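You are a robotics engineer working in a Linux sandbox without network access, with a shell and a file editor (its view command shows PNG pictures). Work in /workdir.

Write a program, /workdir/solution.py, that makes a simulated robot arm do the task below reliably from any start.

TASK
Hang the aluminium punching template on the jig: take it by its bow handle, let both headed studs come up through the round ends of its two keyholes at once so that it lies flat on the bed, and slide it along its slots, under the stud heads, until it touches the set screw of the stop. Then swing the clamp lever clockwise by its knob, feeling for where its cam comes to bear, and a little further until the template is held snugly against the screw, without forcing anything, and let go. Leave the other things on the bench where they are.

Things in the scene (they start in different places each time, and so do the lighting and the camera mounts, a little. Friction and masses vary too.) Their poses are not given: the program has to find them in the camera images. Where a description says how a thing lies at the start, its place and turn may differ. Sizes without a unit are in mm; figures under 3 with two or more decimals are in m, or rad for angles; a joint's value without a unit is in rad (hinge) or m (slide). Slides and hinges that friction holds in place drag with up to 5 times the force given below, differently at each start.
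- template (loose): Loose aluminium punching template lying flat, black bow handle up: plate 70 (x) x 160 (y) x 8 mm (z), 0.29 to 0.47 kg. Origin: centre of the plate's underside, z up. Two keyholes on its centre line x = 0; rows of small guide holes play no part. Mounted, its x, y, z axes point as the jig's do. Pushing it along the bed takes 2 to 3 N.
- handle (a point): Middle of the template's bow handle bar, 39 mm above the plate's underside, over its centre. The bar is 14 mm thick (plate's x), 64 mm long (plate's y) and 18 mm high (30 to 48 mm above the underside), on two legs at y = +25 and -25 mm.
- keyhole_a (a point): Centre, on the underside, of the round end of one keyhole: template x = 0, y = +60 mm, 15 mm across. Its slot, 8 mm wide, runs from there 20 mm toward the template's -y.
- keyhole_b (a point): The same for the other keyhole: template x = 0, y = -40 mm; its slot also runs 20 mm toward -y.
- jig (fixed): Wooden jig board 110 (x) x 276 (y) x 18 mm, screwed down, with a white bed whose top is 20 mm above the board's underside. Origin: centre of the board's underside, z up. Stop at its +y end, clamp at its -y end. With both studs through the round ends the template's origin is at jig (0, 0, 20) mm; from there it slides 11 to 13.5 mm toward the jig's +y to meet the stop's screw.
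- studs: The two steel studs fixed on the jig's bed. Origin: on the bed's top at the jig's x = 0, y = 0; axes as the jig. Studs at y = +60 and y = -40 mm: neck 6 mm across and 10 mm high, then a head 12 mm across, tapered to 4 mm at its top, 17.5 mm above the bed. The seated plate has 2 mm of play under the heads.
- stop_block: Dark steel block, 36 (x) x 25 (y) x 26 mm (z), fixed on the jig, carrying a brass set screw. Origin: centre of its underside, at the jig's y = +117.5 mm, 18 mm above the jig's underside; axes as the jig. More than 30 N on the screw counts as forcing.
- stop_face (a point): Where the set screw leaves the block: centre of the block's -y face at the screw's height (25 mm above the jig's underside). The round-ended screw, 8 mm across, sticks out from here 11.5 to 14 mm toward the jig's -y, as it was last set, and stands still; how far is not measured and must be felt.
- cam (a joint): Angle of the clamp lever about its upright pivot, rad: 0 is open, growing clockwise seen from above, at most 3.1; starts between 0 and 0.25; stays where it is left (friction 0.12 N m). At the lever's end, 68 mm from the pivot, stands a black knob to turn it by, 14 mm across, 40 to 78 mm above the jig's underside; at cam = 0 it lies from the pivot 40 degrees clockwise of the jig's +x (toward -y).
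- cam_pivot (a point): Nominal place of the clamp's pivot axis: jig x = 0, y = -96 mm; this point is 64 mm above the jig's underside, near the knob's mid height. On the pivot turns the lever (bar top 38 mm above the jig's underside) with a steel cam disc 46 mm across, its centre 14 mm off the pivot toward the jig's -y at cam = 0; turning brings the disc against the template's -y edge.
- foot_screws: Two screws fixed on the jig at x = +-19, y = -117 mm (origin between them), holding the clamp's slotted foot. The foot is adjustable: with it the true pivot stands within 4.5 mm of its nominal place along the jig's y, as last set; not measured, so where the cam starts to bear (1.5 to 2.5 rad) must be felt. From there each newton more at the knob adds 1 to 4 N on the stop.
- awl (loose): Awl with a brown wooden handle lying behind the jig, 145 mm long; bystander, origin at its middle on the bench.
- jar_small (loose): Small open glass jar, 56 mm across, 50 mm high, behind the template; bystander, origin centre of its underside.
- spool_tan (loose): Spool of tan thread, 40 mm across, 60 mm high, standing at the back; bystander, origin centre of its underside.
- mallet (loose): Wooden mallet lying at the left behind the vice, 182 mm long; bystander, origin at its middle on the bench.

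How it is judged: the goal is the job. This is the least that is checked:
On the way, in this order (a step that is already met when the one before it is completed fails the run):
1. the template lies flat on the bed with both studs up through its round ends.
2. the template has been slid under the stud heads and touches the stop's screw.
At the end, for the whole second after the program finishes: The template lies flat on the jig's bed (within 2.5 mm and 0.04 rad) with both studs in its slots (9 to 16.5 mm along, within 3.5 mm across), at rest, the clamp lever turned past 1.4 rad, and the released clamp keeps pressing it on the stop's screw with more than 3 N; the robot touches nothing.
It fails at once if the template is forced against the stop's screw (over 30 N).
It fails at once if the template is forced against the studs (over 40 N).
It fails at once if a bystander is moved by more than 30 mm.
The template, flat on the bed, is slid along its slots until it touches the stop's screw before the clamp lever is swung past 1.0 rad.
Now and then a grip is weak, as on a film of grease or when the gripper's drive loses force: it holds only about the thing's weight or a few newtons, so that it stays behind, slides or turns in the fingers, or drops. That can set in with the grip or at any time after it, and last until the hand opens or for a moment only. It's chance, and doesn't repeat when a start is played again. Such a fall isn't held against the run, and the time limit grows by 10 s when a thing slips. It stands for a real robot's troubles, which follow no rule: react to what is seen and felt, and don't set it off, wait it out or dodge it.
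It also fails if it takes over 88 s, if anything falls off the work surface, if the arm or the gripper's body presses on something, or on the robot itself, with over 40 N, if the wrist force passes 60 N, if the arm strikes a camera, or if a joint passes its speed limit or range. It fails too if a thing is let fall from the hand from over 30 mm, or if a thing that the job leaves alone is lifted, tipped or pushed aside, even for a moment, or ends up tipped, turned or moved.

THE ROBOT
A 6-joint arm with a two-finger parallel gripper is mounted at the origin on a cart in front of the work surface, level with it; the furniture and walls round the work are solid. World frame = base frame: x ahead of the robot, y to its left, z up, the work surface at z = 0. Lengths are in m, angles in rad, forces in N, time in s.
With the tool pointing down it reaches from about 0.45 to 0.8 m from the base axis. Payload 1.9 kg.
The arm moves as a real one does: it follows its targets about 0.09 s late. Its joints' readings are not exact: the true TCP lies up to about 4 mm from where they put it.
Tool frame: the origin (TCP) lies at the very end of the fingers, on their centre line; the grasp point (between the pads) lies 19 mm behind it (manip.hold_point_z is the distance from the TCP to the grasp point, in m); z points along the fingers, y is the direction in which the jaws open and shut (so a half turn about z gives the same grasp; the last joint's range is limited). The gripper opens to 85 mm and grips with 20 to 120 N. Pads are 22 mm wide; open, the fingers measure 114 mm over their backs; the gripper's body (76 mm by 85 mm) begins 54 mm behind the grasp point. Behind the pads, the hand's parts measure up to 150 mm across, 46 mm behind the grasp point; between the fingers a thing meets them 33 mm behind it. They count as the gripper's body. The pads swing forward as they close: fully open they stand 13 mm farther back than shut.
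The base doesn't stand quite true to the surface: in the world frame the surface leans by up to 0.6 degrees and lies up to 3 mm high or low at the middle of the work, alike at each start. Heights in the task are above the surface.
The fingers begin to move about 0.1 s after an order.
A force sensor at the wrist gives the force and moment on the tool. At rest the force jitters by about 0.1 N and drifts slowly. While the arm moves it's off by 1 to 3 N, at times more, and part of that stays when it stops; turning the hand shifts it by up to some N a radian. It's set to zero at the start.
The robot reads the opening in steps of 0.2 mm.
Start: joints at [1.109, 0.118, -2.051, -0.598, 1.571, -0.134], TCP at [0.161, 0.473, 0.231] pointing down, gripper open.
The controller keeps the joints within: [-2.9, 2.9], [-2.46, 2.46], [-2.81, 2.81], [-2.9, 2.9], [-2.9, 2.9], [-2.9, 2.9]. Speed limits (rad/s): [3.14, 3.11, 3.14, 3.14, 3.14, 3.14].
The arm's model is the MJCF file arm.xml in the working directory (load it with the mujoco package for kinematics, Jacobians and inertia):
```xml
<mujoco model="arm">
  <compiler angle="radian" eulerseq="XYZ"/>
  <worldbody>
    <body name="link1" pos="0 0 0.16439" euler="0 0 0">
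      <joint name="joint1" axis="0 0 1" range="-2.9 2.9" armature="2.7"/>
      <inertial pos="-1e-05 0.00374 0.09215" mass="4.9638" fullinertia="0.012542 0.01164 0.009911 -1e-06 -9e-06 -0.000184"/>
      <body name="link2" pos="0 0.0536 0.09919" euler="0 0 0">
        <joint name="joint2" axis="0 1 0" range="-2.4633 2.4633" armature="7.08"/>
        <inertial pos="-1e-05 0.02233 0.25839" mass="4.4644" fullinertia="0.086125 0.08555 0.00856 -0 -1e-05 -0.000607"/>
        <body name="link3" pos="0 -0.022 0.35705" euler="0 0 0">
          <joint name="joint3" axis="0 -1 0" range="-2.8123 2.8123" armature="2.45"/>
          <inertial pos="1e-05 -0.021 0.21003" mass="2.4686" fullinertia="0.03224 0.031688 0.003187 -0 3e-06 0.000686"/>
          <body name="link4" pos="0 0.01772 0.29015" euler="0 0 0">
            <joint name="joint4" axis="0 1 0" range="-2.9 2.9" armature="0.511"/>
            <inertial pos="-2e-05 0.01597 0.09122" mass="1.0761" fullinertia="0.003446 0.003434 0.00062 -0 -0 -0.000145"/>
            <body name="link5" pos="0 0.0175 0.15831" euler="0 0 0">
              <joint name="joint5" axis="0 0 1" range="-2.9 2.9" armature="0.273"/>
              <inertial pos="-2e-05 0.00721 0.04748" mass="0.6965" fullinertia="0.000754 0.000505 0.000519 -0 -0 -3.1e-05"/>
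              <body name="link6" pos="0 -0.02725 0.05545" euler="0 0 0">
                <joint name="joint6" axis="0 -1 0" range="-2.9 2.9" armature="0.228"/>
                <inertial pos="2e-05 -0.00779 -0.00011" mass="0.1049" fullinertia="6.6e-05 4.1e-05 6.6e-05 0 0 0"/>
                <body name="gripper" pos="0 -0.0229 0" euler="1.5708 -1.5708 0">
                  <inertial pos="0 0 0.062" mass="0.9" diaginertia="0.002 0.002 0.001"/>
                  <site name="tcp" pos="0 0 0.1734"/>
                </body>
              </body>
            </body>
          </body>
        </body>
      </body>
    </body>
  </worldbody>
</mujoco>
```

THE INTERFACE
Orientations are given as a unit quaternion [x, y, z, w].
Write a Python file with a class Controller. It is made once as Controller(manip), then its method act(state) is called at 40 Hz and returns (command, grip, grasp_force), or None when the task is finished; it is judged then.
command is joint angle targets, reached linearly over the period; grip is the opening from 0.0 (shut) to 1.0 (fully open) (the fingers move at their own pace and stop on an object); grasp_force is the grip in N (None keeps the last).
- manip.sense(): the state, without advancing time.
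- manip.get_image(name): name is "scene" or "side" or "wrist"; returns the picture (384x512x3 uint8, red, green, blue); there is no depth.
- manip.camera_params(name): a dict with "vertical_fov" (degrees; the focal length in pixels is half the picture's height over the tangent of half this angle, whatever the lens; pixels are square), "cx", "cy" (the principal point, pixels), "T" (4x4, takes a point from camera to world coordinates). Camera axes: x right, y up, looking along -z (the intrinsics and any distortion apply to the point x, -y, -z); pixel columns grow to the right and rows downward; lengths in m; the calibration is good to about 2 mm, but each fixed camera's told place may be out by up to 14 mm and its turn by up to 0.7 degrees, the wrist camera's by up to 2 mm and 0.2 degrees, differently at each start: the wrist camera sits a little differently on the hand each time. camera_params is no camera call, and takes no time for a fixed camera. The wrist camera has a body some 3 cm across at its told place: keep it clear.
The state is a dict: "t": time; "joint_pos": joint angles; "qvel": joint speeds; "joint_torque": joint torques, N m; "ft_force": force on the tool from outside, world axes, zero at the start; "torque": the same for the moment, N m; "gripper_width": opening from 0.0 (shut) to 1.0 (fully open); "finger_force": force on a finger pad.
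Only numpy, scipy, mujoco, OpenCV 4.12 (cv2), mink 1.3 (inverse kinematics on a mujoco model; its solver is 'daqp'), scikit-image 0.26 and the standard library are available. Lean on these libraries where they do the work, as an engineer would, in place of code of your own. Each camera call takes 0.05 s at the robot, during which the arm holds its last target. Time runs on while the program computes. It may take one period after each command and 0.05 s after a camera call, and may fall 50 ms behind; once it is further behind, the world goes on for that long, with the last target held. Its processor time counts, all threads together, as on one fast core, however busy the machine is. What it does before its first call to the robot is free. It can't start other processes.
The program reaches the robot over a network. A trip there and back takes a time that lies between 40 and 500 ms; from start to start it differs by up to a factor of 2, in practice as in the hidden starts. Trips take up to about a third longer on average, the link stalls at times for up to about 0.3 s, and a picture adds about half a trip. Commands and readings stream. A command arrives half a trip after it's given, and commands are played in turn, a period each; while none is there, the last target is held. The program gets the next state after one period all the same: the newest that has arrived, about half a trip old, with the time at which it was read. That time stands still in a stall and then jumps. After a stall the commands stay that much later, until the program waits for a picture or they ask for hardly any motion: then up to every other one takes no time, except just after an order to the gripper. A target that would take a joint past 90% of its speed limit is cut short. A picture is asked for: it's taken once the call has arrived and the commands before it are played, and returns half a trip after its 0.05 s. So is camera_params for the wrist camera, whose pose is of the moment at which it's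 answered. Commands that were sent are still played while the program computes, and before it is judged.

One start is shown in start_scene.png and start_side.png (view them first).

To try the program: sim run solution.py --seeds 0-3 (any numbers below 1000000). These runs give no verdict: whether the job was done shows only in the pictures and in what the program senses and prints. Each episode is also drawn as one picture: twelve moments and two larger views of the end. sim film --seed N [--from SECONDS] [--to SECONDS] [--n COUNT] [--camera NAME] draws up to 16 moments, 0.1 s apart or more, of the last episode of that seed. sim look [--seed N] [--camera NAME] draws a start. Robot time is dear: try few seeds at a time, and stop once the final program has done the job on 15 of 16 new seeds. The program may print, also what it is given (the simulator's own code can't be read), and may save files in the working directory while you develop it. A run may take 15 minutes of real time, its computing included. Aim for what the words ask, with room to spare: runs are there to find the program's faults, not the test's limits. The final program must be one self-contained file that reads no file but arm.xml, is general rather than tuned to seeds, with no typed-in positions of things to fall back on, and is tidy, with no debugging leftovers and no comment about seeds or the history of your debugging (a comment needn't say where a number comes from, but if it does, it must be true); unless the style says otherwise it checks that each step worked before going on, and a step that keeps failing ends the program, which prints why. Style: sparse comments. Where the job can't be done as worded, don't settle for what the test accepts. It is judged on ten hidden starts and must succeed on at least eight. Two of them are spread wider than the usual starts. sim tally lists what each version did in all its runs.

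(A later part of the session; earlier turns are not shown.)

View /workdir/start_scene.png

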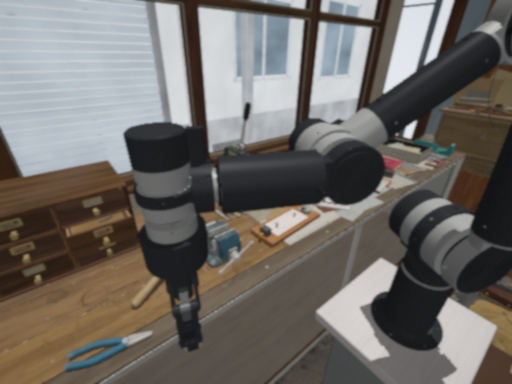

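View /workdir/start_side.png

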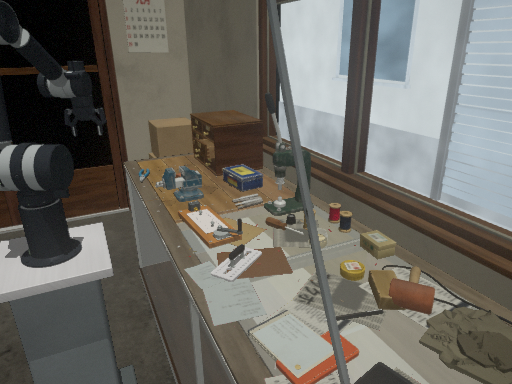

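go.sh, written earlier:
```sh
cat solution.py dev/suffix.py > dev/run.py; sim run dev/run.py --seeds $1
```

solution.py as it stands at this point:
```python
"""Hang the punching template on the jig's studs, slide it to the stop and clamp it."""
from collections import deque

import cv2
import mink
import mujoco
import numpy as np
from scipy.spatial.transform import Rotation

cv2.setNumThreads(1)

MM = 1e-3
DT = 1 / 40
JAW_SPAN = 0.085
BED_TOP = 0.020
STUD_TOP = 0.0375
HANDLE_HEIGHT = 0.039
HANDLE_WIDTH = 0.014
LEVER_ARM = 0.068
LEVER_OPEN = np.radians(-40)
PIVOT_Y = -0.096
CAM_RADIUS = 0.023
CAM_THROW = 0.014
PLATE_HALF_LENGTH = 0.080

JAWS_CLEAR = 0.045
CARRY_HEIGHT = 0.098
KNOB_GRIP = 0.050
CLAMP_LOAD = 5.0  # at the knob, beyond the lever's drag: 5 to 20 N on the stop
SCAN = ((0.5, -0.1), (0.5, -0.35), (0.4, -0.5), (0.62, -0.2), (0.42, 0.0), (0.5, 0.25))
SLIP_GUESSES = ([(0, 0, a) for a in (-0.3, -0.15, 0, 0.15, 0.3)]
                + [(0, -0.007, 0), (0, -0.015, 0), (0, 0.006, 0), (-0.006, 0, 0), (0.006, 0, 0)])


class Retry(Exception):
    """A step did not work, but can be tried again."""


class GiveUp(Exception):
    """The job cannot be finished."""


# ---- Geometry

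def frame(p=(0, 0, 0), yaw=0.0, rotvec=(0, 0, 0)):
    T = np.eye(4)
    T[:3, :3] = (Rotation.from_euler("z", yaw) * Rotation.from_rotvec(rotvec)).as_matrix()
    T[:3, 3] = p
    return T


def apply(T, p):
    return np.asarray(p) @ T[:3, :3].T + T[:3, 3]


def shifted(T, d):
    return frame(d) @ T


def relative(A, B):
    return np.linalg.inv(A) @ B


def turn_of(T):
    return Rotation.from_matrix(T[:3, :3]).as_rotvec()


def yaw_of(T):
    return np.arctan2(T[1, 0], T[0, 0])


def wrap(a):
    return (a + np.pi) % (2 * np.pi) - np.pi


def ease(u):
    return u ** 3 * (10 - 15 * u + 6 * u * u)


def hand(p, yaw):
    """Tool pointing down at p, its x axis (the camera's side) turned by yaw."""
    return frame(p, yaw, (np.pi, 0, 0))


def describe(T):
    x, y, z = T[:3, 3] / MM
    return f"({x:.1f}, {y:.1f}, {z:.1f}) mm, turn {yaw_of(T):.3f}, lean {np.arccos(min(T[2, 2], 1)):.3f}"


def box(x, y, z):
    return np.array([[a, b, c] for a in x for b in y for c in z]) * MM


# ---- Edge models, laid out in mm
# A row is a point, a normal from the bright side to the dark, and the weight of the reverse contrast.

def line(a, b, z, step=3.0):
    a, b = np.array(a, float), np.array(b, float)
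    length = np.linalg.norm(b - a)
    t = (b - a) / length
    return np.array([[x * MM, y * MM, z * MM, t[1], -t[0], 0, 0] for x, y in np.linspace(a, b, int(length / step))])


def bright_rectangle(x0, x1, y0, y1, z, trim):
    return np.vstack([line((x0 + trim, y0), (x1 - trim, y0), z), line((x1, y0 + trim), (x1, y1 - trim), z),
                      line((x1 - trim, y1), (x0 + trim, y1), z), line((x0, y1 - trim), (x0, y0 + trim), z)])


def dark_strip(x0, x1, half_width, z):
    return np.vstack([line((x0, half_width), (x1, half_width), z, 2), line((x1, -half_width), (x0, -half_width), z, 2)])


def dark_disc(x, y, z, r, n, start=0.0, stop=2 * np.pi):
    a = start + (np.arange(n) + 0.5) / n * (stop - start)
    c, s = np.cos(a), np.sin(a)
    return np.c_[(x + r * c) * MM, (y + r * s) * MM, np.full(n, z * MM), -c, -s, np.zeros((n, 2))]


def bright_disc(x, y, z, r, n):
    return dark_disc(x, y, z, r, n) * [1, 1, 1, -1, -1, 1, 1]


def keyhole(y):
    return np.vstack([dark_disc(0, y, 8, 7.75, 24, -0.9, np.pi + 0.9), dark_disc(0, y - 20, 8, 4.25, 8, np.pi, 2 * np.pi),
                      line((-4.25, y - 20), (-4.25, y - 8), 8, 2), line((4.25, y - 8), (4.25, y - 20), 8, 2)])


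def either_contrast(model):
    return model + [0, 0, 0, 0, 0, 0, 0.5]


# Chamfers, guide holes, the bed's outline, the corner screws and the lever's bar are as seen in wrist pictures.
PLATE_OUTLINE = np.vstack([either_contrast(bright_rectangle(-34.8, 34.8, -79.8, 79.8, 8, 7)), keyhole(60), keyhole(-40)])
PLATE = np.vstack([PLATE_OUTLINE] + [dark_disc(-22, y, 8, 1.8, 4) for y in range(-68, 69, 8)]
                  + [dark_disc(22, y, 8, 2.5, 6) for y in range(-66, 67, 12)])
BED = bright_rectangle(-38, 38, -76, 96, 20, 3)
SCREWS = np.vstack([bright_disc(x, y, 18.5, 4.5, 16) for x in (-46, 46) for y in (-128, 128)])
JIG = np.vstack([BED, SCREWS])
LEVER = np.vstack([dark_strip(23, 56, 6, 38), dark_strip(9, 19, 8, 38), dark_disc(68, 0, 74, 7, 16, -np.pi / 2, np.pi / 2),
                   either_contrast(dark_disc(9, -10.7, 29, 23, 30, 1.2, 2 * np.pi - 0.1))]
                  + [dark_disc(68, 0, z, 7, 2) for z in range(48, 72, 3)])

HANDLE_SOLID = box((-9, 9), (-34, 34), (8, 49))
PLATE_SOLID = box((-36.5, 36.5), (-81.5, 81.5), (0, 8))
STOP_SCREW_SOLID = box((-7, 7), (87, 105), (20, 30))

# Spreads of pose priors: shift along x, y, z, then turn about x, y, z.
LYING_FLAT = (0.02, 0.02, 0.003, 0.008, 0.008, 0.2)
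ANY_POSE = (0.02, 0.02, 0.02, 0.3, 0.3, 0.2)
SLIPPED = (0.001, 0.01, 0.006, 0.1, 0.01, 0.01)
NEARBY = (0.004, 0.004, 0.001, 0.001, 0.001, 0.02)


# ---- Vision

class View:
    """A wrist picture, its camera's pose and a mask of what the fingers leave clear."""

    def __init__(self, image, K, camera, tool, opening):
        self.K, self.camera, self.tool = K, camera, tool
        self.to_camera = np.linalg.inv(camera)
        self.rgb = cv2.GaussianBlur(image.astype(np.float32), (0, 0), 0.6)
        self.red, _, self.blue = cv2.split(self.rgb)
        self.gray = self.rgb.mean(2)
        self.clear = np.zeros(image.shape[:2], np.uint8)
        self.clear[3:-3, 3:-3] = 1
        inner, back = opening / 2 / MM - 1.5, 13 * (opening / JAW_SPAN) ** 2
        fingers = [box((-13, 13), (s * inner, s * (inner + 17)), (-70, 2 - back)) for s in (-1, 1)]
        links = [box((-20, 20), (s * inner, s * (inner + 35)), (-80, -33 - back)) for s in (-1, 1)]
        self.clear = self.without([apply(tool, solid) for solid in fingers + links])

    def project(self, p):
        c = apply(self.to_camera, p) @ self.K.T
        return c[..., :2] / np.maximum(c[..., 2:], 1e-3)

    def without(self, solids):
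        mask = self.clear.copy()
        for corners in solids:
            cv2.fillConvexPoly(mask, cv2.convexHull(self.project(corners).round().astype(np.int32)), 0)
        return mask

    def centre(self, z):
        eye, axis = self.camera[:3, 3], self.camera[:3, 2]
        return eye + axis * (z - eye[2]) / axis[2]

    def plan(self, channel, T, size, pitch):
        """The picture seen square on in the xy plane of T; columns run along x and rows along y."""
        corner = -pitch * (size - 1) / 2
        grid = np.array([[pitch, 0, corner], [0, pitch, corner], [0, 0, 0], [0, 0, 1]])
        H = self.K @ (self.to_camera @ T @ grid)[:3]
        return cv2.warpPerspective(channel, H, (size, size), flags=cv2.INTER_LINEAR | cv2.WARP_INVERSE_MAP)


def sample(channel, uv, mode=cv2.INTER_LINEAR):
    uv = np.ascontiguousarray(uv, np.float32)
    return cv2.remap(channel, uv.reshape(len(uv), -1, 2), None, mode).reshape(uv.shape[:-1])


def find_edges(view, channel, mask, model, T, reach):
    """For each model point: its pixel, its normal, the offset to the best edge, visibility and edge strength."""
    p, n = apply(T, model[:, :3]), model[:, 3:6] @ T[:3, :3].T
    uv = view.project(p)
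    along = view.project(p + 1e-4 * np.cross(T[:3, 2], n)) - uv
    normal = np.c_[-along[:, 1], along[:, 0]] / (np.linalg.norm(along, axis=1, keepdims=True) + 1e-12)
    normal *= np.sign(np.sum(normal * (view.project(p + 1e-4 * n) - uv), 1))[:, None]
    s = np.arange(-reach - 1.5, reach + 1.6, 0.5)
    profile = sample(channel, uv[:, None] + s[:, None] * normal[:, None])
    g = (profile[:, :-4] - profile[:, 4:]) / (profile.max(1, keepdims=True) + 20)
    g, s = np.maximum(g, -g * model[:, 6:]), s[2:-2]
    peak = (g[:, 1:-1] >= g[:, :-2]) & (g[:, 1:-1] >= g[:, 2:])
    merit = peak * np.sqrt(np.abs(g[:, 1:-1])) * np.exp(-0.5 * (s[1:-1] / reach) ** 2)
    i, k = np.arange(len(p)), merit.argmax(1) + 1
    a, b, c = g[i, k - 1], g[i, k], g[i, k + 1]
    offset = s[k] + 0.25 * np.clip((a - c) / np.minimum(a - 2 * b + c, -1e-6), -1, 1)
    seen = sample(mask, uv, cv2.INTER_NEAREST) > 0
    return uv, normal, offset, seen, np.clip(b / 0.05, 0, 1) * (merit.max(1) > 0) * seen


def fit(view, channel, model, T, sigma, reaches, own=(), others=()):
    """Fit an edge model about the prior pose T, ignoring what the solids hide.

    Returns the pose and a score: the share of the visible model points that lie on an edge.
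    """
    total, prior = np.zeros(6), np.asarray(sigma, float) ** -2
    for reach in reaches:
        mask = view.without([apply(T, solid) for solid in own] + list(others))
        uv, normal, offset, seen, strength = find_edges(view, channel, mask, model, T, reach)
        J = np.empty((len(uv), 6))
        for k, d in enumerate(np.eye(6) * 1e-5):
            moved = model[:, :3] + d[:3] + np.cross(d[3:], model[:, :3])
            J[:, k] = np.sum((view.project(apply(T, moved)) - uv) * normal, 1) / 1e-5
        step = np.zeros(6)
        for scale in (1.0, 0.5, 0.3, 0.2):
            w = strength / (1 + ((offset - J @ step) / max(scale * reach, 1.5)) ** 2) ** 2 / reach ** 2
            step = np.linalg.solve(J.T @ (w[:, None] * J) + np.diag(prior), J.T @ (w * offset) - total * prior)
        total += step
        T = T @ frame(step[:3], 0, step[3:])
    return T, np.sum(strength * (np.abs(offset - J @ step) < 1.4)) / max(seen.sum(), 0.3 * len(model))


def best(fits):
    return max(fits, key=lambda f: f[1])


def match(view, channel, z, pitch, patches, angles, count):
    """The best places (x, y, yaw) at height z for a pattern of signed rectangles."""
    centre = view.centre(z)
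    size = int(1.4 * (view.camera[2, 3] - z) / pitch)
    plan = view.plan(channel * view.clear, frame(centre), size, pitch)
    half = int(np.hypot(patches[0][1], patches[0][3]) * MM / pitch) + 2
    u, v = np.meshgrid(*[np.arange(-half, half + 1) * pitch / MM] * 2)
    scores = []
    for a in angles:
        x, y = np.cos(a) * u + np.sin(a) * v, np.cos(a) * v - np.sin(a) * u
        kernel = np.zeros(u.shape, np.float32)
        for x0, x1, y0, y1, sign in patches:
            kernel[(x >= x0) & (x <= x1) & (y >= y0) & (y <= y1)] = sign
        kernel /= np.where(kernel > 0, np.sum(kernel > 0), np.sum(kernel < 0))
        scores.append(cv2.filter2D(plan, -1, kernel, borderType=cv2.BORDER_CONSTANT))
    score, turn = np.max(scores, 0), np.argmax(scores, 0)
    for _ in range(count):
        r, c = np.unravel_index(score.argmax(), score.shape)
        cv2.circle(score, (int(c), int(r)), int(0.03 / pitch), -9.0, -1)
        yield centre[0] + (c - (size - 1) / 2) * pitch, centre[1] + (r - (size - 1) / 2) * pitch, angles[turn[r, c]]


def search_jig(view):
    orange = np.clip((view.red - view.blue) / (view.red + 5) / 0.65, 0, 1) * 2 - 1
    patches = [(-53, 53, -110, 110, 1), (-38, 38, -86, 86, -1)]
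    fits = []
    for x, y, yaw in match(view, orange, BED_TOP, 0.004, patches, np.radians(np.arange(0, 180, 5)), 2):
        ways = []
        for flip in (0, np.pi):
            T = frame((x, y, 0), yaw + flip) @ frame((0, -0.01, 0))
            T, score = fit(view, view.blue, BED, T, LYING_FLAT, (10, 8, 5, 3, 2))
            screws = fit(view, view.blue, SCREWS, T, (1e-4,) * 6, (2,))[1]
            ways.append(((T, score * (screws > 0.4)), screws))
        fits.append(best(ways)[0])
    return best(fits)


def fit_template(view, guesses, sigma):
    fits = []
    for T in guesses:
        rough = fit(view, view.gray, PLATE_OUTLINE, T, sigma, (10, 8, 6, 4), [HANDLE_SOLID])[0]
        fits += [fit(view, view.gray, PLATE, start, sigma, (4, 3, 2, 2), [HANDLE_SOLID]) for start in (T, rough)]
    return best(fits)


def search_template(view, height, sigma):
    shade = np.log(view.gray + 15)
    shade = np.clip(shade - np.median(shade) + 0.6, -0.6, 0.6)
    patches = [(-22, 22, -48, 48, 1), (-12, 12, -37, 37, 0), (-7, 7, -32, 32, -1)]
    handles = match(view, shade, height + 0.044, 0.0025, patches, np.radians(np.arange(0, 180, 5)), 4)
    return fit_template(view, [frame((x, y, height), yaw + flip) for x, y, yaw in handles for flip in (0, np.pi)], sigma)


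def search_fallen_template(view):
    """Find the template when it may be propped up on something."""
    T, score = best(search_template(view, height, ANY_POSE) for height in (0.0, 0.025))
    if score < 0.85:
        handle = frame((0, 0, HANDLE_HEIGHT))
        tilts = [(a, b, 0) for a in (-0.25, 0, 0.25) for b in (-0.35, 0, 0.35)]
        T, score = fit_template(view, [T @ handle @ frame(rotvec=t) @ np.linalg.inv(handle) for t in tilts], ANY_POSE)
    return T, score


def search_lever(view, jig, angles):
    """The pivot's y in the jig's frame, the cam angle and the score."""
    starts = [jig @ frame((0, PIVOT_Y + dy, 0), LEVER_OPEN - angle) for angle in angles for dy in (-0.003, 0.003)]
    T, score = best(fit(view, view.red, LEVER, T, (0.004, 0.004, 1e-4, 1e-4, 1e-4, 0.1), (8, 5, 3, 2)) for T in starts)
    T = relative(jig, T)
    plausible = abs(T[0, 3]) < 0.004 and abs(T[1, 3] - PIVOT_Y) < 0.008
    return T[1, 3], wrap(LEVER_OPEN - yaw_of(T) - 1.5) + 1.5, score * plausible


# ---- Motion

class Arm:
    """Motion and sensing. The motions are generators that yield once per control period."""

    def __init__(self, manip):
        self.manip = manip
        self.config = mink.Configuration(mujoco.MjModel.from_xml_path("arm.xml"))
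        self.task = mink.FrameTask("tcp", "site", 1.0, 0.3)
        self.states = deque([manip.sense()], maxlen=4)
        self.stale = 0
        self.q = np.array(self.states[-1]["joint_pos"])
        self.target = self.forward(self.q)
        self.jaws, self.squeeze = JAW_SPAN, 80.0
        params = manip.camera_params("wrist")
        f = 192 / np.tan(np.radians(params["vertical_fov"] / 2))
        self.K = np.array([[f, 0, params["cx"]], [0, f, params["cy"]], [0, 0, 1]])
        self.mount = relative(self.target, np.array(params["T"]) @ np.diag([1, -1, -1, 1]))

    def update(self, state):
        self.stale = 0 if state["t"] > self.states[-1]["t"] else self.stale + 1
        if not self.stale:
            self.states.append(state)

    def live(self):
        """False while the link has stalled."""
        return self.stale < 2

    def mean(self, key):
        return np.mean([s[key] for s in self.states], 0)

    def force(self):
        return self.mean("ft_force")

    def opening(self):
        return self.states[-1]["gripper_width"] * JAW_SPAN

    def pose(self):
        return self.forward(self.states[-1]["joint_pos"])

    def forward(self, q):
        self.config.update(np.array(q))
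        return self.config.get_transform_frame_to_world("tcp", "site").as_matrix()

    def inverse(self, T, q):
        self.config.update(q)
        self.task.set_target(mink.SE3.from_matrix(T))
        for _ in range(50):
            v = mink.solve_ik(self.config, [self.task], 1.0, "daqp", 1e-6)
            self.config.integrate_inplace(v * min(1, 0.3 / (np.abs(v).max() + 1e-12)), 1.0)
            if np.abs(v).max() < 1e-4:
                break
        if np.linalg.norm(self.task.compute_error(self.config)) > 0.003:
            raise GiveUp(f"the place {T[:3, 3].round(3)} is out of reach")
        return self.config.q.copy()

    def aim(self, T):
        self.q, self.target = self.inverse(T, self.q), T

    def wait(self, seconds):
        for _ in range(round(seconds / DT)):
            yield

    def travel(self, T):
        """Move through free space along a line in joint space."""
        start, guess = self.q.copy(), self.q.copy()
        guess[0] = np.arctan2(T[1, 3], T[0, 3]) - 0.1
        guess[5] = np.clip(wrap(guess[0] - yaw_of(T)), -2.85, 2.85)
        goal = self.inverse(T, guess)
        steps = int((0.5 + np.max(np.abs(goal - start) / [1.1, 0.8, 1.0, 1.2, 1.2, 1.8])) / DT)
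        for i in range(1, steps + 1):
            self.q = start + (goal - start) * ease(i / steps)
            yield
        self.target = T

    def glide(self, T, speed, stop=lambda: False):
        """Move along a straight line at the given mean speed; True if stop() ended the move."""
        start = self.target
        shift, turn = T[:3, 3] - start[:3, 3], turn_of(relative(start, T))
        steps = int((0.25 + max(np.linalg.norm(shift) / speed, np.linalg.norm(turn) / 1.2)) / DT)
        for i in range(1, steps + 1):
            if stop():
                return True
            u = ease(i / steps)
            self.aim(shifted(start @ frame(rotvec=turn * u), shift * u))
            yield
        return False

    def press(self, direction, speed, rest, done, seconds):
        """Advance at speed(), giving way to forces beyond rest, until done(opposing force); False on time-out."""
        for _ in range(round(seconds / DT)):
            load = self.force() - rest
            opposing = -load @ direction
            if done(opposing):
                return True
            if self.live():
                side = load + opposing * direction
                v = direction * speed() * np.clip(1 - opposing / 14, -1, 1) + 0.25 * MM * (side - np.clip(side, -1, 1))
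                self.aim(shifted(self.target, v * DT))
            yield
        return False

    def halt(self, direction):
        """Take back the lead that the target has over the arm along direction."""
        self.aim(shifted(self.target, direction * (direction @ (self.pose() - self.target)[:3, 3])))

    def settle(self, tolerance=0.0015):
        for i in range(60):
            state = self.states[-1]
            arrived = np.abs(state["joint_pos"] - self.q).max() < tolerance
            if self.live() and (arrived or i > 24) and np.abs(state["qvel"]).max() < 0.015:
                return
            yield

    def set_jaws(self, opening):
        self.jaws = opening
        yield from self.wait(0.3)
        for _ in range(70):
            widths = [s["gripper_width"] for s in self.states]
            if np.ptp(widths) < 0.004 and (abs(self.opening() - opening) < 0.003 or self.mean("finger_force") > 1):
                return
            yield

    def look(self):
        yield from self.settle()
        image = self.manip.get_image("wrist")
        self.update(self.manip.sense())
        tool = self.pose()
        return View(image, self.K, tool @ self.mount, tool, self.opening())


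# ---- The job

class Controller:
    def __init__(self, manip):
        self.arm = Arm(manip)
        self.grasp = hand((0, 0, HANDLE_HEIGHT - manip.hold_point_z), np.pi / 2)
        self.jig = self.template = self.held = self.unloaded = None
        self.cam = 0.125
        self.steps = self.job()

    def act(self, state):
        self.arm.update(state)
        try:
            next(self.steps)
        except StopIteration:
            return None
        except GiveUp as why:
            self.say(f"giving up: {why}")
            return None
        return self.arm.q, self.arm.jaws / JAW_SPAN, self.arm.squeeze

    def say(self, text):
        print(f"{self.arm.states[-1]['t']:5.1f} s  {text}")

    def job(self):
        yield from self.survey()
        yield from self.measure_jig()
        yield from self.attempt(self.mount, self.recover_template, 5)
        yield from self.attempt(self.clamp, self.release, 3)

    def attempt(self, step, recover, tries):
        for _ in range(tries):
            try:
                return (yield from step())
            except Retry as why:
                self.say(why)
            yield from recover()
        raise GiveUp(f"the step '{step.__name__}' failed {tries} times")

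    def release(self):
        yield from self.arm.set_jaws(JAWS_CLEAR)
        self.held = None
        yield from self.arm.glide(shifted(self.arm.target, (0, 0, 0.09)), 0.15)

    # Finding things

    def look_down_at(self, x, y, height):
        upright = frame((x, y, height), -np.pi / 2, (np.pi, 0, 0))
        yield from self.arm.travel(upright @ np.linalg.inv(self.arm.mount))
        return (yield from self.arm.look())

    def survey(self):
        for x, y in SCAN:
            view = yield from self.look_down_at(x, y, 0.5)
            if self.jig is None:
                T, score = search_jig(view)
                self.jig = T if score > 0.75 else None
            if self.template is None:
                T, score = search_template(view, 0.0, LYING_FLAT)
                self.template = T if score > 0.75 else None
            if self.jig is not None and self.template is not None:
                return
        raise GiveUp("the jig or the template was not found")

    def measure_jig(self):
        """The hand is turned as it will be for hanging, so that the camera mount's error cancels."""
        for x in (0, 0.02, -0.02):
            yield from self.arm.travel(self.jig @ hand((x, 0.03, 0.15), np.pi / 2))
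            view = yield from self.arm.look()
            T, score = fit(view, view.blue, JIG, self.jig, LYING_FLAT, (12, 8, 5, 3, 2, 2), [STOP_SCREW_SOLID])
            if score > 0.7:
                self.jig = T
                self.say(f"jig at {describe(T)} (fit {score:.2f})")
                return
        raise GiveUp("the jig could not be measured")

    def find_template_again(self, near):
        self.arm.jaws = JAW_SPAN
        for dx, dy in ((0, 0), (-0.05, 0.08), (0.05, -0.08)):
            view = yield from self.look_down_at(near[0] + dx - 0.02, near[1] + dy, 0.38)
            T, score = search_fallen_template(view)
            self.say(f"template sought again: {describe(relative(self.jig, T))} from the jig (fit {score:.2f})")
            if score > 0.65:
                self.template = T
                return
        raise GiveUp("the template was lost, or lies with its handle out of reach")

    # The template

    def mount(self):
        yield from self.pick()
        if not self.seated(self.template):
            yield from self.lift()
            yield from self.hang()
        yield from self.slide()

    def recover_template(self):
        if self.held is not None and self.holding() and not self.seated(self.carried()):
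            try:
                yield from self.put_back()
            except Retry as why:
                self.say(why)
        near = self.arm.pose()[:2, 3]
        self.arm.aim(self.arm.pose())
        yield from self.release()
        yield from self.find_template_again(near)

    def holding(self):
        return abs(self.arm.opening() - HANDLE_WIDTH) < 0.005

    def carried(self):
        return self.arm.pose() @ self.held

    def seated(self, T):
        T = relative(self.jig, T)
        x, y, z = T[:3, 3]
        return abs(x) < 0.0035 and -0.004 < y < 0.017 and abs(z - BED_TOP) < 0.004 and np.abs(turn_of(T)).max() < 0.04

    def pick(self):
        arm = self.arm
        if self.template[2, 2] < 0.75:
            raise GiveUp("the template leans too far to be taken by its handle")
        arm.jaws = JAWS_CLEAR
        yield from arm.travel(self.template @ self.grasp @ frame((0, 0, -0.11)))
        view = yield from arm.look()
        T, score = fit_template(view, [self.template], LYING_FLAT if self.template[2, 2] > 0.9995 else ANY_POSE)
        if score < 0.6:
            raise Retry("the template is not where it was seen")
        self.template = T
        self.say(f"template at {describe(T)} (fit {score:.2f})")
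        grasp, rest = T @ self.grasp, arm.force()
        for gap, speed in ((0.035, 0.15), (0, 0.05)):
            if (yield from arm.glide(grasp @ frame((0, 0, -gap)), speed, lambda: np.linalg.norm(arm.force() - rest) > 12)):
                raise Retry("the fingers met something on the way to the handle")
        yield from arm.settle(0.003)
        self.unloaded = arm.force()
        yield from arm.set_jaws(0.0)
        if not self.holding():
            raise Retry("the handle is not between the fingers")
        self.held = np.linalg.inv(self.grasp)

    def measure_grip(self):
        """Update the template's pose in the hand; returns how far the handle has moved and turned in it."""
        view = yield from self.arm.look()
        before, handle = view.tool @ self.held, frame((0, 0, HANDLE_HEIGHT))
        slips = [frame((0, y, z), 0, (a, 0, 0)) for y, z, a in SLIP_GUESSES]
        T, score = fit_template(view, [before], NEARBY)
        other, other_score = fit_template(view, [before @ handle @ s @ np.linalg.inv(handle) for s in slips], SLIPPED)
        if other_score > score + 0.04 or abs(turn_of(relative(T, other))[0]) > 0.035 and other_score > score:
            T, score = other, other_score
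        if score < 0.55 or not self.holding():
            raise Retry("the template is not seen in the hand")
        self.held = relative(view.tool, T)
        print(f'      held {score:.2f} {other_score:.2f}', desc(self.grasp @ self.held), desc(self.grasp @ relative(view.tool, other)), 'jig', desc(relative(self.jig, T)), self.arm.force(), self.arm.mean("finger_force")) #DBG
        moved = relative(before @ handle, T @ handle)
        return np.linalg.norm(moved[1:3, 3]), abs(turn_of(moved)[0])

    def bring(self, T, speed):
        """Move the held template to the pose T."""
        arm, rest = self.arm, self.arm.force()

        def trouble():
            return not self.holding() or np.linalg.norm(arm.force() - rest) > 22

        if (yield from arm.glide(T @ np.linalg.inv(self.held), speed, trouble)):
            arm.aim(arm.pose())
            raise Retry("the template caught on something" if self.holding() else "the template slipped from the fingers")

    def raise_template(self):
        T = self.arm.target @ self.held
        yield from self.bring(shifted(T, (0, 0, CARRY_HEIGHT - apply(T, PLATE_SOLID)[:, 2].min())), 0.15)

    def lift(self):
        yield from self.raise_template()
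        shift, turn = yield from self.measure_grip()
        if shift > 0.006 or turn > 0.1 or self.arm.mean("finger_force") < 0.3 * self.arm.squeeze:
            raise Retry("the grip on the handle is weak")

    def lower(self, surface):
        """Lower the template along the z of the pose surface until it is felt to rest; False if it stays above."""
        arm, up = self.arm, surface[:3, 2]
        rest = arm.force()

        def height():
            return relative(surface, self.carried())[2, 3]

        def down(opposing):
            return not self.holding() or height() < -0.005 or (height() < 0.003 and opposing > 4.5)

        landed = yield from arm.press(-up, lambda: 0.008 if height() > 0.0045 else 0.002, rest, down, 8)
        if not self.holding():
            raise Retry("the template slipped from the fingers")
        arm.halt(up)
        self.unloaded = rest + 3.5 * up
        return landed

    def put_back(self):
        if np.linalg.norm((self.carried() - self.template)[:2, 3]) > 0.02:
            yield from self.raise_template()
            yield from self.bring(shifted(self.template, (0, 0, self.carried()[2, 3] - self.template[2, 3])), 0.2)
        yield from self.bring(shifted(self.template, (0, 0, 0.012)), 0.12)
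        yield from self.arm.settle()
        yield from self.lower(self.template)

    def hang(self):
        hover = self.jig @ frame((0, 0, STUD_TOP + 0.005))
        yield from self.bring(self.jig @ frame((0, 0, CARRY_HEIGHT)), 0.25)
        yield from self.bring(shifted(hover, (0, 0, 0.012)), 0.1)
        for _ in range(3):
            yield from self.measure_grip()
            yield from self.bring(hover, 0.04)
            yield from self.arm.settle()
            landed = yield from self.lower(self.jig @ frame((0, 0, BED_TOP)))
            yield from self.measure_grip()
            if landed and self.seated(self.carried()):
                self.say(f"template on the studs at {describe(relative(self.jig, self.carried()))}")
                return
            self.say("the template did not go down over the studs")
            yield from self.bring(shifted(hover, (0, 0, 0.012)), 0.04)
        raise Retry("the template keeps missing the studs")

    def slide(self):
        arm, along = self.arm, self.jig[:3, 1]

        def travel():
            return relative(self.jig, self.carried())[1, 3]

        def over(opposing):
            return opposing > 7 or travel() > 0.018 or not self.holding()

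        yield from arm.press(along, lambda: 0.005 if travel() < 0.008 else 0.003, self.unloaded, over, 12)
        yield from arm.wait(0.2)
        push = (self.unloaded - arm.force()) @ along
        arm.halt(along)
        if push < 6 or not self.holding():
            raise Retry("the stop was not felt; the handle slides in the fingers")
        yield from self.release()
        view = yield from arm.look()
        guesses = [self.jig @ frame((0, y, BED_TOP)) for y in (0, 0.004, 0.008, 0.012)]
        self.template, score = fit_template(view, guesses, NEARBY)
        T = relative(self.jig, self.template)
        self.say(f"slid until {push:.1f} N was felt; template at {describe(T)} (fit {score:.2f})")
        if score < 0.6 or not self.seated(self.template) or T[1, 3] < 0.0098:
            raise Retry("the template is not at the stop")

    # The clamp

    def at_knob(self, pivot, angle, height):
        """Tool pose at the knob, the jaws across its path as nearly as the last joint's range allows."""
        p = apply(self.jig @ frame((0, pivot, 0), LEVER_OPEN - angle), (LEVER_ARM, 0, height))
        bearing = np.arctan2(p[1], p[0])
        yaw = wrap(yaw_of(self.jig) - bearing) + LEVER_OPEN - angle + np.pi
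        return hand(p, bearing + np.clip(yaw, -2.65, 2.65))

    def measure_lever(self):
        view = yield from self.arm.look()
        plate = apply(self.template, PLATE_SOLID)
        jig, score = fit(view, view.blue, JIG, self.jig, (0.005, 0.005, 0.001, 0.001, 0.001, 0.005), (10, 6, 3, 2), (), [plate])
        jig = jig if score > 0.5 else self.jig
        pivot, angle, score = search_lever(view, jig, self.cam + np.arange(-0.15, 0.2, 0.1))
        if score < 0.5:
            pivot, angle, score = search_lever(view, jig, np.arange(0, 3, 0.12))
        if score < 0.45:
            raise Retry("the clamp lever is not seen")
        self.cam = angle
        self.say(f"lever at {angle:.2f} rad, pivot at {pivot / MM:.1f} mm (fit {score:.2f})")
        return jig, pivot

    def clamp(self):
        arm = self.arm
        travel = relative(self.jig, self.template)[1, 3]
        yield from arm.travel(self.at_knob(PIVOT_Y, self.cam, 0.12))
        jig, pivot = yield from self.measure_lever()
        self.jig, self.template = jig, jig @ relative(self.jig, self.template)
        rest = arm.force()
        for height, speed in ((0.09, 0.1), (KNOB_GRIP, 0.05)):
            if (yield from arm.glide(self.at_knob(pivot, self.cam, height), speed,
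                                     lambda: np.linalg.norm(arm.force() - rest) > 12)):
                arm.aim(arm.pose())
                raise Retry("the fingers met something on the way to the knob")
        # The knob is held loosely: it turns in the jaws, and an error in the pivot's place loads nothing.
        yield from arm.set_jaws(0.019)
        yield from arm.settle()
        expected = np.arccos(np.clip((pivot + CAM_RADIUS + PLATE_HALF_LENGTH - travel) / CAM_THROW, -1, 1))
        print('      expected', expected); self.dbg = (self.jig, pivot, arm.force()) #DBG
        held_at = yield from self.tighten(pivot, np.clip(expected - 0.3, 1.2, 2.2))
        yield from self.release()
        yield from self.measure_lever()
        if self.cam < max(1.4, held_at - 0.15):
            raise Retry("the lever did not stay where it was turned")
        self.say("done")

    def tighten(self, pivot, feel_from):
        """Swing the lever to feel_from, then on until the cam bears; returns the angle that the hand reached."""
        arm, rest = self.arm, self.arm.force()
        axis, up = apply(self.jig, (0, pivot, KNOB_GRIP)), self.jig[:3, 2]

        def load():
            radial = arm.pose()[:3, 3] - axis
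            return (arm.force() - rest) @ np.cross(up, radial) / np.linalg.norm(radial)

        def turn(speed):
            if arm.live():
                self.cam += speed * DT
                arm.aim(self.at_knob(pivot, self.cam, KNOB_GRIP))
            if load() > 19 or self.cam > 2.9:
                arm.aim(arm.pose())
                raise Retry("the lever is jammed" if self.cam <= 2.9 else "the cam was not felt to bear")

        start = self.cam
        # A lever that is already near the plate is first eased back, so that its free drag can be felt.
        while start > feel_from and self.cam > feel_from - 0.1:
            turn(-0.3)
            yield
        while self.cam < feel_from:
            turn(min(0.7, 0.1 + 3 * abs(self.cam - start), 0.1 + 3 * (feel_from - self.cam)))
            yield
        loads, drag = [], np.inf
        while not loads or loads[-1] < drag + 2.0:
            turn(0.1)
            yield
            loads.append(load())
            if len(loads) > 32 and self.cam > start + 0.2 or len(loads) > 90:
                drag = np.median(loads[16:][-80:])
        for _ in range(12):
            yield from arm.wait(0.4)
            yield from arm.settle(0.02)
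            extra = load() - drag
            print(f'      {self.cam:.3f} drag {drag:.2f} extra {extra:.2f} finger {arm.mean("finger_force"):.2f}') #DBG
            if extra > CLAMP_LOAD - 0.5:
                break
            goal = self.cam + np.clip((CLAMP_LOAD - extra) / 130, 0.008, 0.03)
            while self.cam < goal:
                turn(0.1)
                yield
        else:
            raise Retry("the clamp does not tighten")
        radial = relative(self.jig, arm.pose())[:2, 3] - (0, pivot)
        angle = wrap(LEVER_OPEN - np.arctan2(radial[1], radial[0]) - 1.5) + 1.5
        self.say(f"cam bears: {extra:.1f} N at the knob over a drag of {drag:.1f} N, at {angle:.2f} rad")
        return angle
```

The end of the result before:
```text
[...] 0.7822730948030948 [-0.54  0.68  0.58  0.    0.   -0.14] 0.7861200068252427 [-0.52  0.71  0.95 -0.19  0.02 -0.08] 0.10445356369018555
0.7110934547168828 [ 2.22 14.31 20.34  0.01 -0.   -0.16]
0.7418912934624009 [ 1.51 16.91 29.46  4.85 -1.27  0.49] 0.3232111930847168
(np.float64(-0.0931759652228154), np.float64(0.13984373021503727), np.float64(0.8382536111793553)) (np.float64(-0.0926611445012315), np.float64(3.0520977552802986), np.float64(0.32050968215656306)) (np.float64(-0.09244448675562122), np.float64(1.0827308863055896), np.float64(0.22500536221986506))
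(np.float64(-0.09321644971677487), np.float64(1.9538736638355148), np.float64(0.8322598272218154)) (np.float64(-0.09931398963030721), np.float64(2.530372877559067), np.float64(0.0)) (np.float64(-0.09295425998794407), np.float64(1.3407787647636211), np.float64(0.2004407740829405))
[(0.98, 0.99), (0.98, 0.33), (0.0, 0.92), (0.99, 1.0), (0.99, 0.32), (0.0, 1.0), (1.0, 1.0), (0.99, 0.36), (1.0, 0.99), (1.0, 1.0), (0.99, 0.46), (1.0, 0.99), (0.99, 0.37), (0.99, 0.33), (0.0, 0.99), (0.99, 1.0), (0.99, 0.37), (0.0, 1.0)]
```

```bash
cd /workdir; dev/py "
import solution as S
D=load();J=D['jig'];P0=PLATE.copy();O0=PLATE_OUTLINE.copy()
for w in (0,.3,.5,.8):
  S.PLATE[:,6]=np.maximum(P0[:,6],w);S.PLATE_OUTLINE[:,6]=np.maximum(O0[:,6],w);print(w)
  for i in (2,3,4,5,6,7):
    v=View(*D['views'][i]);T=v.tool@np.linalg.inv(G)@frame((0,0,-.11*(i==2)));h=frame((0,0,.039))
    a=fit_template(v,[T],NEARBY);b=fit_template(v,[T@h@frame((0,y,z),0,(a,0,0))@np.linalg.inv(h) for y,z,a in SLIP_GUESSES],SLIPPED)
    print(round(a[1],2),desc(G@relative(v.tool,a[0])),round(b[1],2),desc(G@relative(v.tool,b[0])))
  v=View(*D['views'][8]);T,s=fit_template(v,[J@frame((0,y,.02)) for y in (0,.004,.008,.012)],NEARBY);print(s,desc(relative(J,T)))
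  Jv,s=fit(v,v.blue,JIG,J,(0.005, 0.005, 0.001, 1e-3, 1e-3, 0.005), (10, 6, 3, 2), (), [apply(T, PLATE_SOLID)]);print(s,desc(relative(Jv,T)))
  T,s=search_fallen_template(v);print(s,desc(relative(J,T)))
  print([round(float(search_template(v,0,LYING_FLAT)[1]),2) for v in survey_views()])
"
```

```text
0
0.97 [  -0.6    -1.15 -110.91    0.      0.      0.15] 0.97 [  -0.6    -1.15 -110.86    0.25    0.02    0.15]
0.93 [-0.4   0.66  0.04 -0.   -0.   -0.16] 0.93 [-0.37  0.63  0.2  -0.28 -0.03 -0.12]
0.78 [-0.45  0.71  0.38  0.   -0.    0.02] 0.79 [-0.43  0.7   0.68 -0.26 -0.07  0.04]
0.79 [-0.48  0.75  0.5   0.   -0.   -0.01] 0.79 [-0.47  0.73  0.74 -0.28 -0.03 -0.  ]
0.78 [-0.53  0.83  0.95  0.   -0.   -0.07] 0.78 [-0.47  1.09  0.22  1.45 -0.11  0.03]
0.78 [-0.54  0.68  0.58  0.    0.   -0.14] 0.79 [-0.52  0.71  0.95 -0.19  0.02 -0.08]
0.7110934547168828 [ 2.22 14.31 20.34  0.01 -0.   -0.16]
0.9913793103448276 [ 1.25 13.49 20.14  0.01 -0.   -0.16]
0.7418912934624009 [ 1.51 16.91 29.46  4.85 -1.27  0.49]
[0.99, 0.33, 0.92, 1.0, 0.32, 1.0, 1.0, 0.36, 0.99, 1.0, 0.46, 0.99, 0.37, 0.33, 0.99, 1.0, 0.37, 1.0]
0.3
0.97 [  -0.6    -1.15 -110.91    0.      0.      0.15] 0.97 [  -0.6    -1.15 -110.86    0.25    0.02    0.15]
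0.94 [-0.41  0.66  0.07 -0.   -0.   -0.16] 0.93 [-0.37  0.63  0.24 -0.26 -0.04 -0.12]
0.82 [-0.45  0.68  0.42  0.   -0.   -0.01] 0.82 [-0.44  0.69  0.23  0.2  -0.02 -0.01]
0.82 [-0.48  0.71  0.47  0.    0.   -0.06] 0.82 [-0.46  0.68  0.33  0.09 -0.   -0.05]
0.79 [-0.58  0.69  0.71  0.   -0.   -0.22] 0.83 [-0.53  0.7   0.53  0.88 -0.02 -0.06]
0.82 [-0.56  0.63  0.49  0.    0.   -0.21] 0.82 [-0.51  0.75  0.85  0.07  0.02 -0.05]
0.7612711056726682 [ 2.32 14.27 20.24  0.   -0.   -0.22]
0.9913793103448276 [ 1.34 13.45 20.04  0.01 -0.   -0.22]
0.7989038981996314 [ 2.04 16.2  25.79  2.23 -0.94  0.03]
[0.99, 0.37, 0.97, 1.0, 0.36, 1.0, 1.0, 0.33, 0.99, 1.0, 0.41, 0.99, 0.41, 0.39, 0.99, 1.0, 0.39, 1.0]
0.5
0.97 [  -0.6    -1.15 -110.91    0.      0.      0.15] 0.97 [  -0.6    -1.15 -110.87    0.25    0.02    0.15]
0.95 [-0.41  0.66  0.1  -0.   -0.   -0.15] 0.94 [-0.37  0.62  0.26 -0.29 -0.03 -0.12]
0.86 [-0.46  0.55  0.4   0.    0.    0.  ] 0.88 [-0.44  0.6   0.39  0.16  0.02  0.04]
0.87 [-0.52  0.56  0.42  0.    0.   -0.08] 0.87 [-0.48  0.58  0.63 -0.13  0.06 -0.02]
0.86 [-0.6   0.62  0.59  0.   -0.   -0.28] 0.89 [-0.54  0.8  -0.06  1.62  0.01 -0.08]
0.86 [-0.57  0.53  0.51  0.    0.   -0.21] 0.89 [-0.54  0.51  0.55  0.32  0.05 -0.09]
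0.7889172204455862 [ 2.33 14.18 20.08  0.   -0.   -0.23]
0.9913793103448276 [ 1.35 13.36 19.88  0.01 -0.   -0.24]
0.8303295610664047 [ 2.12 15.28 23.83  2.09 -0.85 -0.05]
[0.99, 0.4, 0.98, 1.0, 0.39, 1.0, 1.0, 0.34, 0.99, 1.0, 0.42, 0.99, 0.42, 0.4, 0.99, 1.0, 0.4, 1.0]
0.8
0.97 [  -0.6    -1.15 -110.92    0.      0.      0.15] 0.98 [  -0.6    -1.16 -110.91    0.22    0.02    0.15]
0.94 [-0.41  0.66  0.11 -0.   -0.   -0.16] 0.94 [-0.35  0.58  0.55 -0.63 -0.03 -0.09]
0.92 [-0.43  0.59  0.48  0.    0.    0.01] 0.93 [-0.43  0.6   0.51  0.08  0.05  0.03]
0.93 [-0.48  0.58  0.5   0.    0.   -0.05] 0.93 [-0.48  0.58  0.59 -0.02  0.09 -0.03]
0.92 [-0.55  0.58  0.94  0.    0.   -0.13] 0.94 [-0.53  0.81  0.12  1.48  0.   -0.06]
0.93 [-0.56  0.53  0.67  0.    0.   -0.15] 0.91 [-0.53  0.59  0.74  0.2   0.08 -0.09]
0.8508307690106494 [ 2.19 14.25 20.29  0.01 -0.   -0.18]
0.9913793103448276 [ 1.21 13.43 20.09  0.01  0.   -0.19]
0.8901483563712081 [ 2.11 14.99 23.34  2.03 -1.05  0.  ]
[0.98, 0.41, 0.98, 1.0, 0.4, 1.0, 1.0, 0.48, 0.99, 1.0, 0.45, 0.99, 0.47, 0.46, 0.99, 1.0, 0.45, 1.0]
```

```bash
cd /workdir; python - <<'E'
s=open('solution.py').read()
s=s.replace("[0, 0, 0, 0, 0, 0, 0.5]","[0, 0, 0, 0, 0, 0, 0.7]")
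a=s.index("PLATE_OUTLINE = ");b=s.index("BED = ")
s=s[:a]+'''PLATE_OUTLINE = either_contrast(np.vstack([bright_rectangle(-34.8, 34.8, -79.8, 79.8, 8, 7), keyhole(60), keyhole(-40)]))
GUIDE_HOLES = either_contrast(np.vstack([dark_disc(-22, y, 8, 1.8, 4) for y in range(-68, 69, 8)]
                                        + [dark_disc(22, y, 8, 2.5, 6) for y in range(-66, 67, 12)]))
PLATE = np.vstack([PLATE_OUTLINE, GUIDE_HOLES])
'''+s[b:]
s=s.replace('''def search_fallen_template(view):
    """Find the template when it may be propped up on something."""
    T, score = best(search_template(view, height, ANY_POSE) for height in (0.0, 0.025))
    if score < 0.85:
        handle = frame((0, 0, HANDLE_HEIGHT))
        tilts = [(a, b, 0) for a in (-0.25, 0, 0.25) for b in (-0.35, 0, 0.35)]
        T, score = fit_template(view, [T @ handle @ frame(rotvec=t) @ np.linalg.inv(handle) for t in tilts], ANY_POSE)
    return T, score
''','''def about_handle(T, shift, rotvec):
    return T @ frame(np.add(shift, (0, 0, HANDLE_HEIGHT)), 0, rotvec) @ frame((0, 0, -HANDLE_HEIGHT))


def fit_on_bed(view, jig):
    return fit_template(view, [jig @ frame((0, y, BED_TOP)) for y in (0, 0.004, 0.008, 0.012)], NEARBY)


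def search_fallen_template(view, jig):
    """Find the template wherever it has come to lie: on the studs, on the bench or propped up on something."""
    T, score = best(search_template(view, height, ANY_POSE) for height in (0.0, 0.025))
    tilted = [about_handle(T, (0, 0, 0), (a, b, 0)) for a in (-0.25, 0, 0.25) for b in (-0.35, 0, 0.35)]
    T, score = best([(T, score), fit_template(view, tilted, ANY_POSE)])
    on_bed = fit_on_bed(view, jig)
    return on_bed if on_bed[1] > score - 0.06 and np.linalg.norm((on_bed[0] - T)[:3, 3]) < 0.007 else (T, score)
''')
s=s.replace("search_fallen_template(view)\n","search_fallen_template(view, self.jig)\n")
s=s.replace('''        guesses = [self.jig @ frame((0, y, BED_TOP)) for y in (0, 0.004, 0.008, 0.012)]
        self.template, score = fit_template(view, guesses, NEARBY)
''','''        self.template, score = fit_on_bed(view, self.jig)
''')
s=s.replace('''        slips = [frame((0, y, z), 0, (a, 0, 0)) for y, z, a in SLIP_GUESSES]
''','''        slipped = [about_handle(before, (0, y, z), (a, 0, 0)) for y, z, a in SLIP_GUESSES]
''').replace("[before @ handle @ s @ np.linalg.inv(handle) for s in slips]","slipped")
s=s.replace("if other_score > score + 0.04 or abs(turn_of(relative(T, other))[0]) > 0.035 and other_score > score:","if other_score > score + (0 if abs(turn_of(relative(T, other))[0]) > 0.04 else 0.05):")
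open('solution.py','w').write(s)
E
sh dev/go.sh 2-5
```

```text
seed 2: ran (40.43 s, 0.82 s of it while the program computed)
  peaks (forces smoothed over 0.04 s; joint_speed as a share of its limit): {'wrist_N': 10.31, 'joint_speed': 0.6}
  printed:
      4.4 s  jig at (465.1, -18.3, 1.3) mm, turn -0.161, lean 0.003 (fit 0.99)
      6.2 s  template at (468.0, -362.7, 0.1) mm, turn -1.254, lean 0.006 (fit 0.96)
          held 0.99 0.99 [ 1.02  0.86 -0.28 -0.   -0.    0.04] [ 0.99  0.79 -0.05 -0.4  -0.09 -0.01] jig [  59.2  -340.12   96.44    0.19   -0.02  -62.62] [-0.28 -0.36 -3.24] 78.8374212384224
          held 0.99 0.99 [ 1.15  0.97 -0.26 -0.   -0.   -0.03] [ 1.15  0.93  0.04 -0.46  0.   -0.03] jig [ 0.3  -0.19 54.88 -0.01 -0.04 -0.1 ] [ 0.22 -0.3  -3.03] 78.80686193704605
          held 0.97 0.98 [ 1.36  1.08  0.66 -0.   -0.   -0.02] [ 1.36  1.11  0.63  0.16 -0.15 -0.03] jig [ 0.39 -0.03 19.29 -0.01 -0.06 -0.  ] [-1.42  0.28  5.38] 80.07119625806808
     19.4 s  template on the studs at (0.4, -0.0, 19.3) mm, turn -0.000, lean 0.001
     25.1 s  slid until 7.9 N was felt; template at (0.3, 12.1, 19.9) mm, turn 0.002, lean 0.000 (fit 0.84)
     26.8 s  lever at 0.06 rad, pivot at -95.2 mm (fit 0.84)
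          expected 1.8843022159080451
          2.017 drag 4.46 extra 4.05 finger 4.21
          2.027 drag 4.46 extra 5.05 finger 4.67
     37.1 s  cam bears: 5.0 N at the knob over a drag of 4.5 N, at 2.00 rad
     39.0 s  lever at 1.95 rad, pivot at -95.2 mm (fit 0.88)
     39.0 s  done
    dev/log/1468608.pkl
seed 3: ran (45.73 s, 1.16 s of it while the program computed)
  peaks (forces smoothed over 0.04 s; joint_speed as a share of its limit): {'wrist_N': 13.28, 'joint_speed': 0.63}
  printed:
      6.6 s  jig at (524.4, -182.2, 3.1) mm, turn 0.037, lean 0.004 (fit 1.00)
      8.6 s  template at (507.3, -437.9, 1.4) mm, turn -1.680, lean 0.002 (fit 0.89)
          held 0.89 0.89 [ 0.99  0.86  0.22 -0.   -0.    0.11] [ 0.89  0.81  0.71 -0.52 -0.02  0.01] jig [ -25.59 -256.4    94.95   -0.04    0.07  -98.26] [-0.05 -0.42 -4.32] 78.7023264169693
          held 0.96 0.96 [ 0.89  1.26  1.01  0.   -0.    0.17] [ 0.9   1.24  1.34 -0.22  0.02  0.19] jig [-0.07  0.41 55.34 -0.01  0.    0.07] [-0.37 -0.13 -4.36] 78.70508015155792
          held 0.89 0.88 [ 1.33  1.21  2.26  0.   -0.    0.27] [ 1.32  1.26  2.37  0.42 -0.15  0.24] jig [ 0.74 -0.3  20.13 -0.04 -0.07  0.09] [-0.9  -0.08  4.03] 79.78809177875519
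     22.0 s  template on the studs at (0.7, -0.3, 20.1) mm, turn 0.002, lean 0.001
     28.6 s  slid until 8.1 N was felt; template at (0.5, 12.6, 19.0) mm, turn 0.001, lean 0.000 (fit 0.81)
     30.1 s  lever at 0.19 rad, pivot at -96.1 mm (fit 0.77)
          expected 1.985029252553101
          2.246 drag 5.16 extra 3.99 finger 4.32
          2.256 drag 5.16 extra 4.40 finger 4.49
          2.266 drag 5.16 extra 5.29 finger 4.80
     42.1 s  cam bears: 5.3 N at the knob over a drag of 5.2 N, at 2.22 rad
     44.3 s  lever at 2.19 rad, pivot at -96.6 mm (fit 0.89)
     44.3 s  done
    dev/log/1469116.pkl
seed 4: ran (41.12 s, 0.81 s of it while the program computed)
  peaks (forces smoothed over 0.04 s; joint_speed as a share of its limit): {'wrist_N': 11.27, 'joint_speed': 0.62}
  printed:
      4.7 s  jig at (431.5, -44.7, -0.3) mm, turn -0.162, lean 0.003 (fit 1.00)
      6.7 s  template at (556.9, -285.8, 0.4) mm, turn -1.071, lean 0.003 (fit 1.00)
          held 0.98 0.98 [ 0.94  0.74 -0.59 -0.   -0.    0.14] [ 0.93  0.72 -0.64 -0.11 -0.06  0.12] jig [ 163.76 -218.24   96.82    0.08    0.07  -51.96] [ 0.15  0.71 -3.52] 78.04805427789688
          held 0.94 0.94 [ 0.93  0.75 -0.51  0.   -0.    0.23] [ 0.94  0.86 -0.99  0.77 -0.16  0.24] jig [ 0.41 -0.12 54.94 -0.01 -0.06  0.07] [ 0.32  0.04 -3.83] 78.05037081241608
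          held 0.87 0.87 [ 1.15  0.78 -0.78 -0.   -0.01  0.11] [ 1.12  0.59  0.04 -1.51 -0.22  0.07] jig [ 0.72  0.05 18.39 -0.01 -0.12 -0.11] [-1.94  0.5   6.58] 79.53605622053146
     19.8 s  template on the studs at (0.7, 0.1, 18.4) mm, turn -0.002, lean 0.002
     25.7 s  slid until 9.6 N was felt; template at (-0.1, 12.2, 19.3) mm, turn -0.005, lean 0.000 (fit 0.69)
     27.6 s  lever at 0.22 rad, pivot at -91.9 mm (fit 0.91)
          expected 1.6480368910329508
          1.792 drag 3.97 extra 3.69 finger 4.17
          1.804 drag 3.97 extra 4.56 finger 4.71
     37.5 s  cam bears: 4.6 N at the knob over a drag of 4.0 N, at 1.77 rad
     39.7 s  lever at 1.73 rad, pivot at -92.1 mm (fit 0.89)
     39.7 s  done
    dev/log/1468717.pkl
seed 5: ran (39.68 s, 0.82 s of it while the program computed)
  peaks (forces smoothed over 0.04 s; joint_speed as a share of its limit): {'wrist_N': 9.25, 'joint_speed': 0.62}
  printed:
      4.4 s  jig at (511.3, -31.2, 1.4) mm, turn -0.083, lean 0.003 (fit 1.00)
      6.2 s  template at (456.4, -350.9, -0.6) mm, turn -1.672, lean 0.007 (fit 0.99)
          held 1.00 1.00 [ 1.33  0.72 -0.18  0.   -0.   -0.08] [ 1.3   0.74 -0.32  0.17 -0.02 -0.11] jig [ -27.42 -324.47   96.62    0.25   -0.05  -91.09] [ 0.67 -0.47 -3.22] 78.80946636199951
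          held 0.91 0.91 [ 1.38  0.62 -0.75  0.    0.   -0.16] [ 1.37  0.6  -1.3   0.65  0.02 -0.19] jig [-0.   -0.12 53.35 -0.    0.07 -0.08] [-0.09 -0.26 -3.25] 78.82733434438705
          held 0.89 0.89 [ 1.43  1.03  1.    0.01 -0.   -0.31] [ 1.52  1.31  1.35  0.87 -0.13 -0.19] jig [ 0.16  0.34 19.6  -0.01 -0.05 -0.15] [-1.04  0.67  4.28] 79.90527480840683
     19.7 s  template on the studs at (0.2, 0.3, 19.6) mm, turn -0.003, lean 0.001
     25.0 s  slid until 8.3 N was felt; template at (1.0, 11.2, 20.8) mm, turn -0.005, lean 0.000 (fit 0.80)
     26.6 s  lever at 0.01 rad, pivot at -94.2 mm (fit 0.75)
          expected 1.747692962564051
          1.832 drag 4.48 extra 3.14 finger 3.83
          1.847 drag 4.48 extra 4.75 finger 4.56
     36.3 s  cam bears: 4.7 N at the knob over a drag of 4.5 N, at 1.84 rad
     38.3 s  lever at 1.83 rad, pivot at -94.3 mm (fit 0.94)
     38.3 s  done
    dev/log/1468617.pkl
seed 2 drawn, picture: /workdir/pics/film_13_2.png
seed 3 drawn, picture: /workdir/pics/film_13_3.png
seed 4 drawn, picture: /workdir/pics/film_13_4.png
seed 5 drawn, picture: /workdir/pics/film_13_5.png
4 run
```

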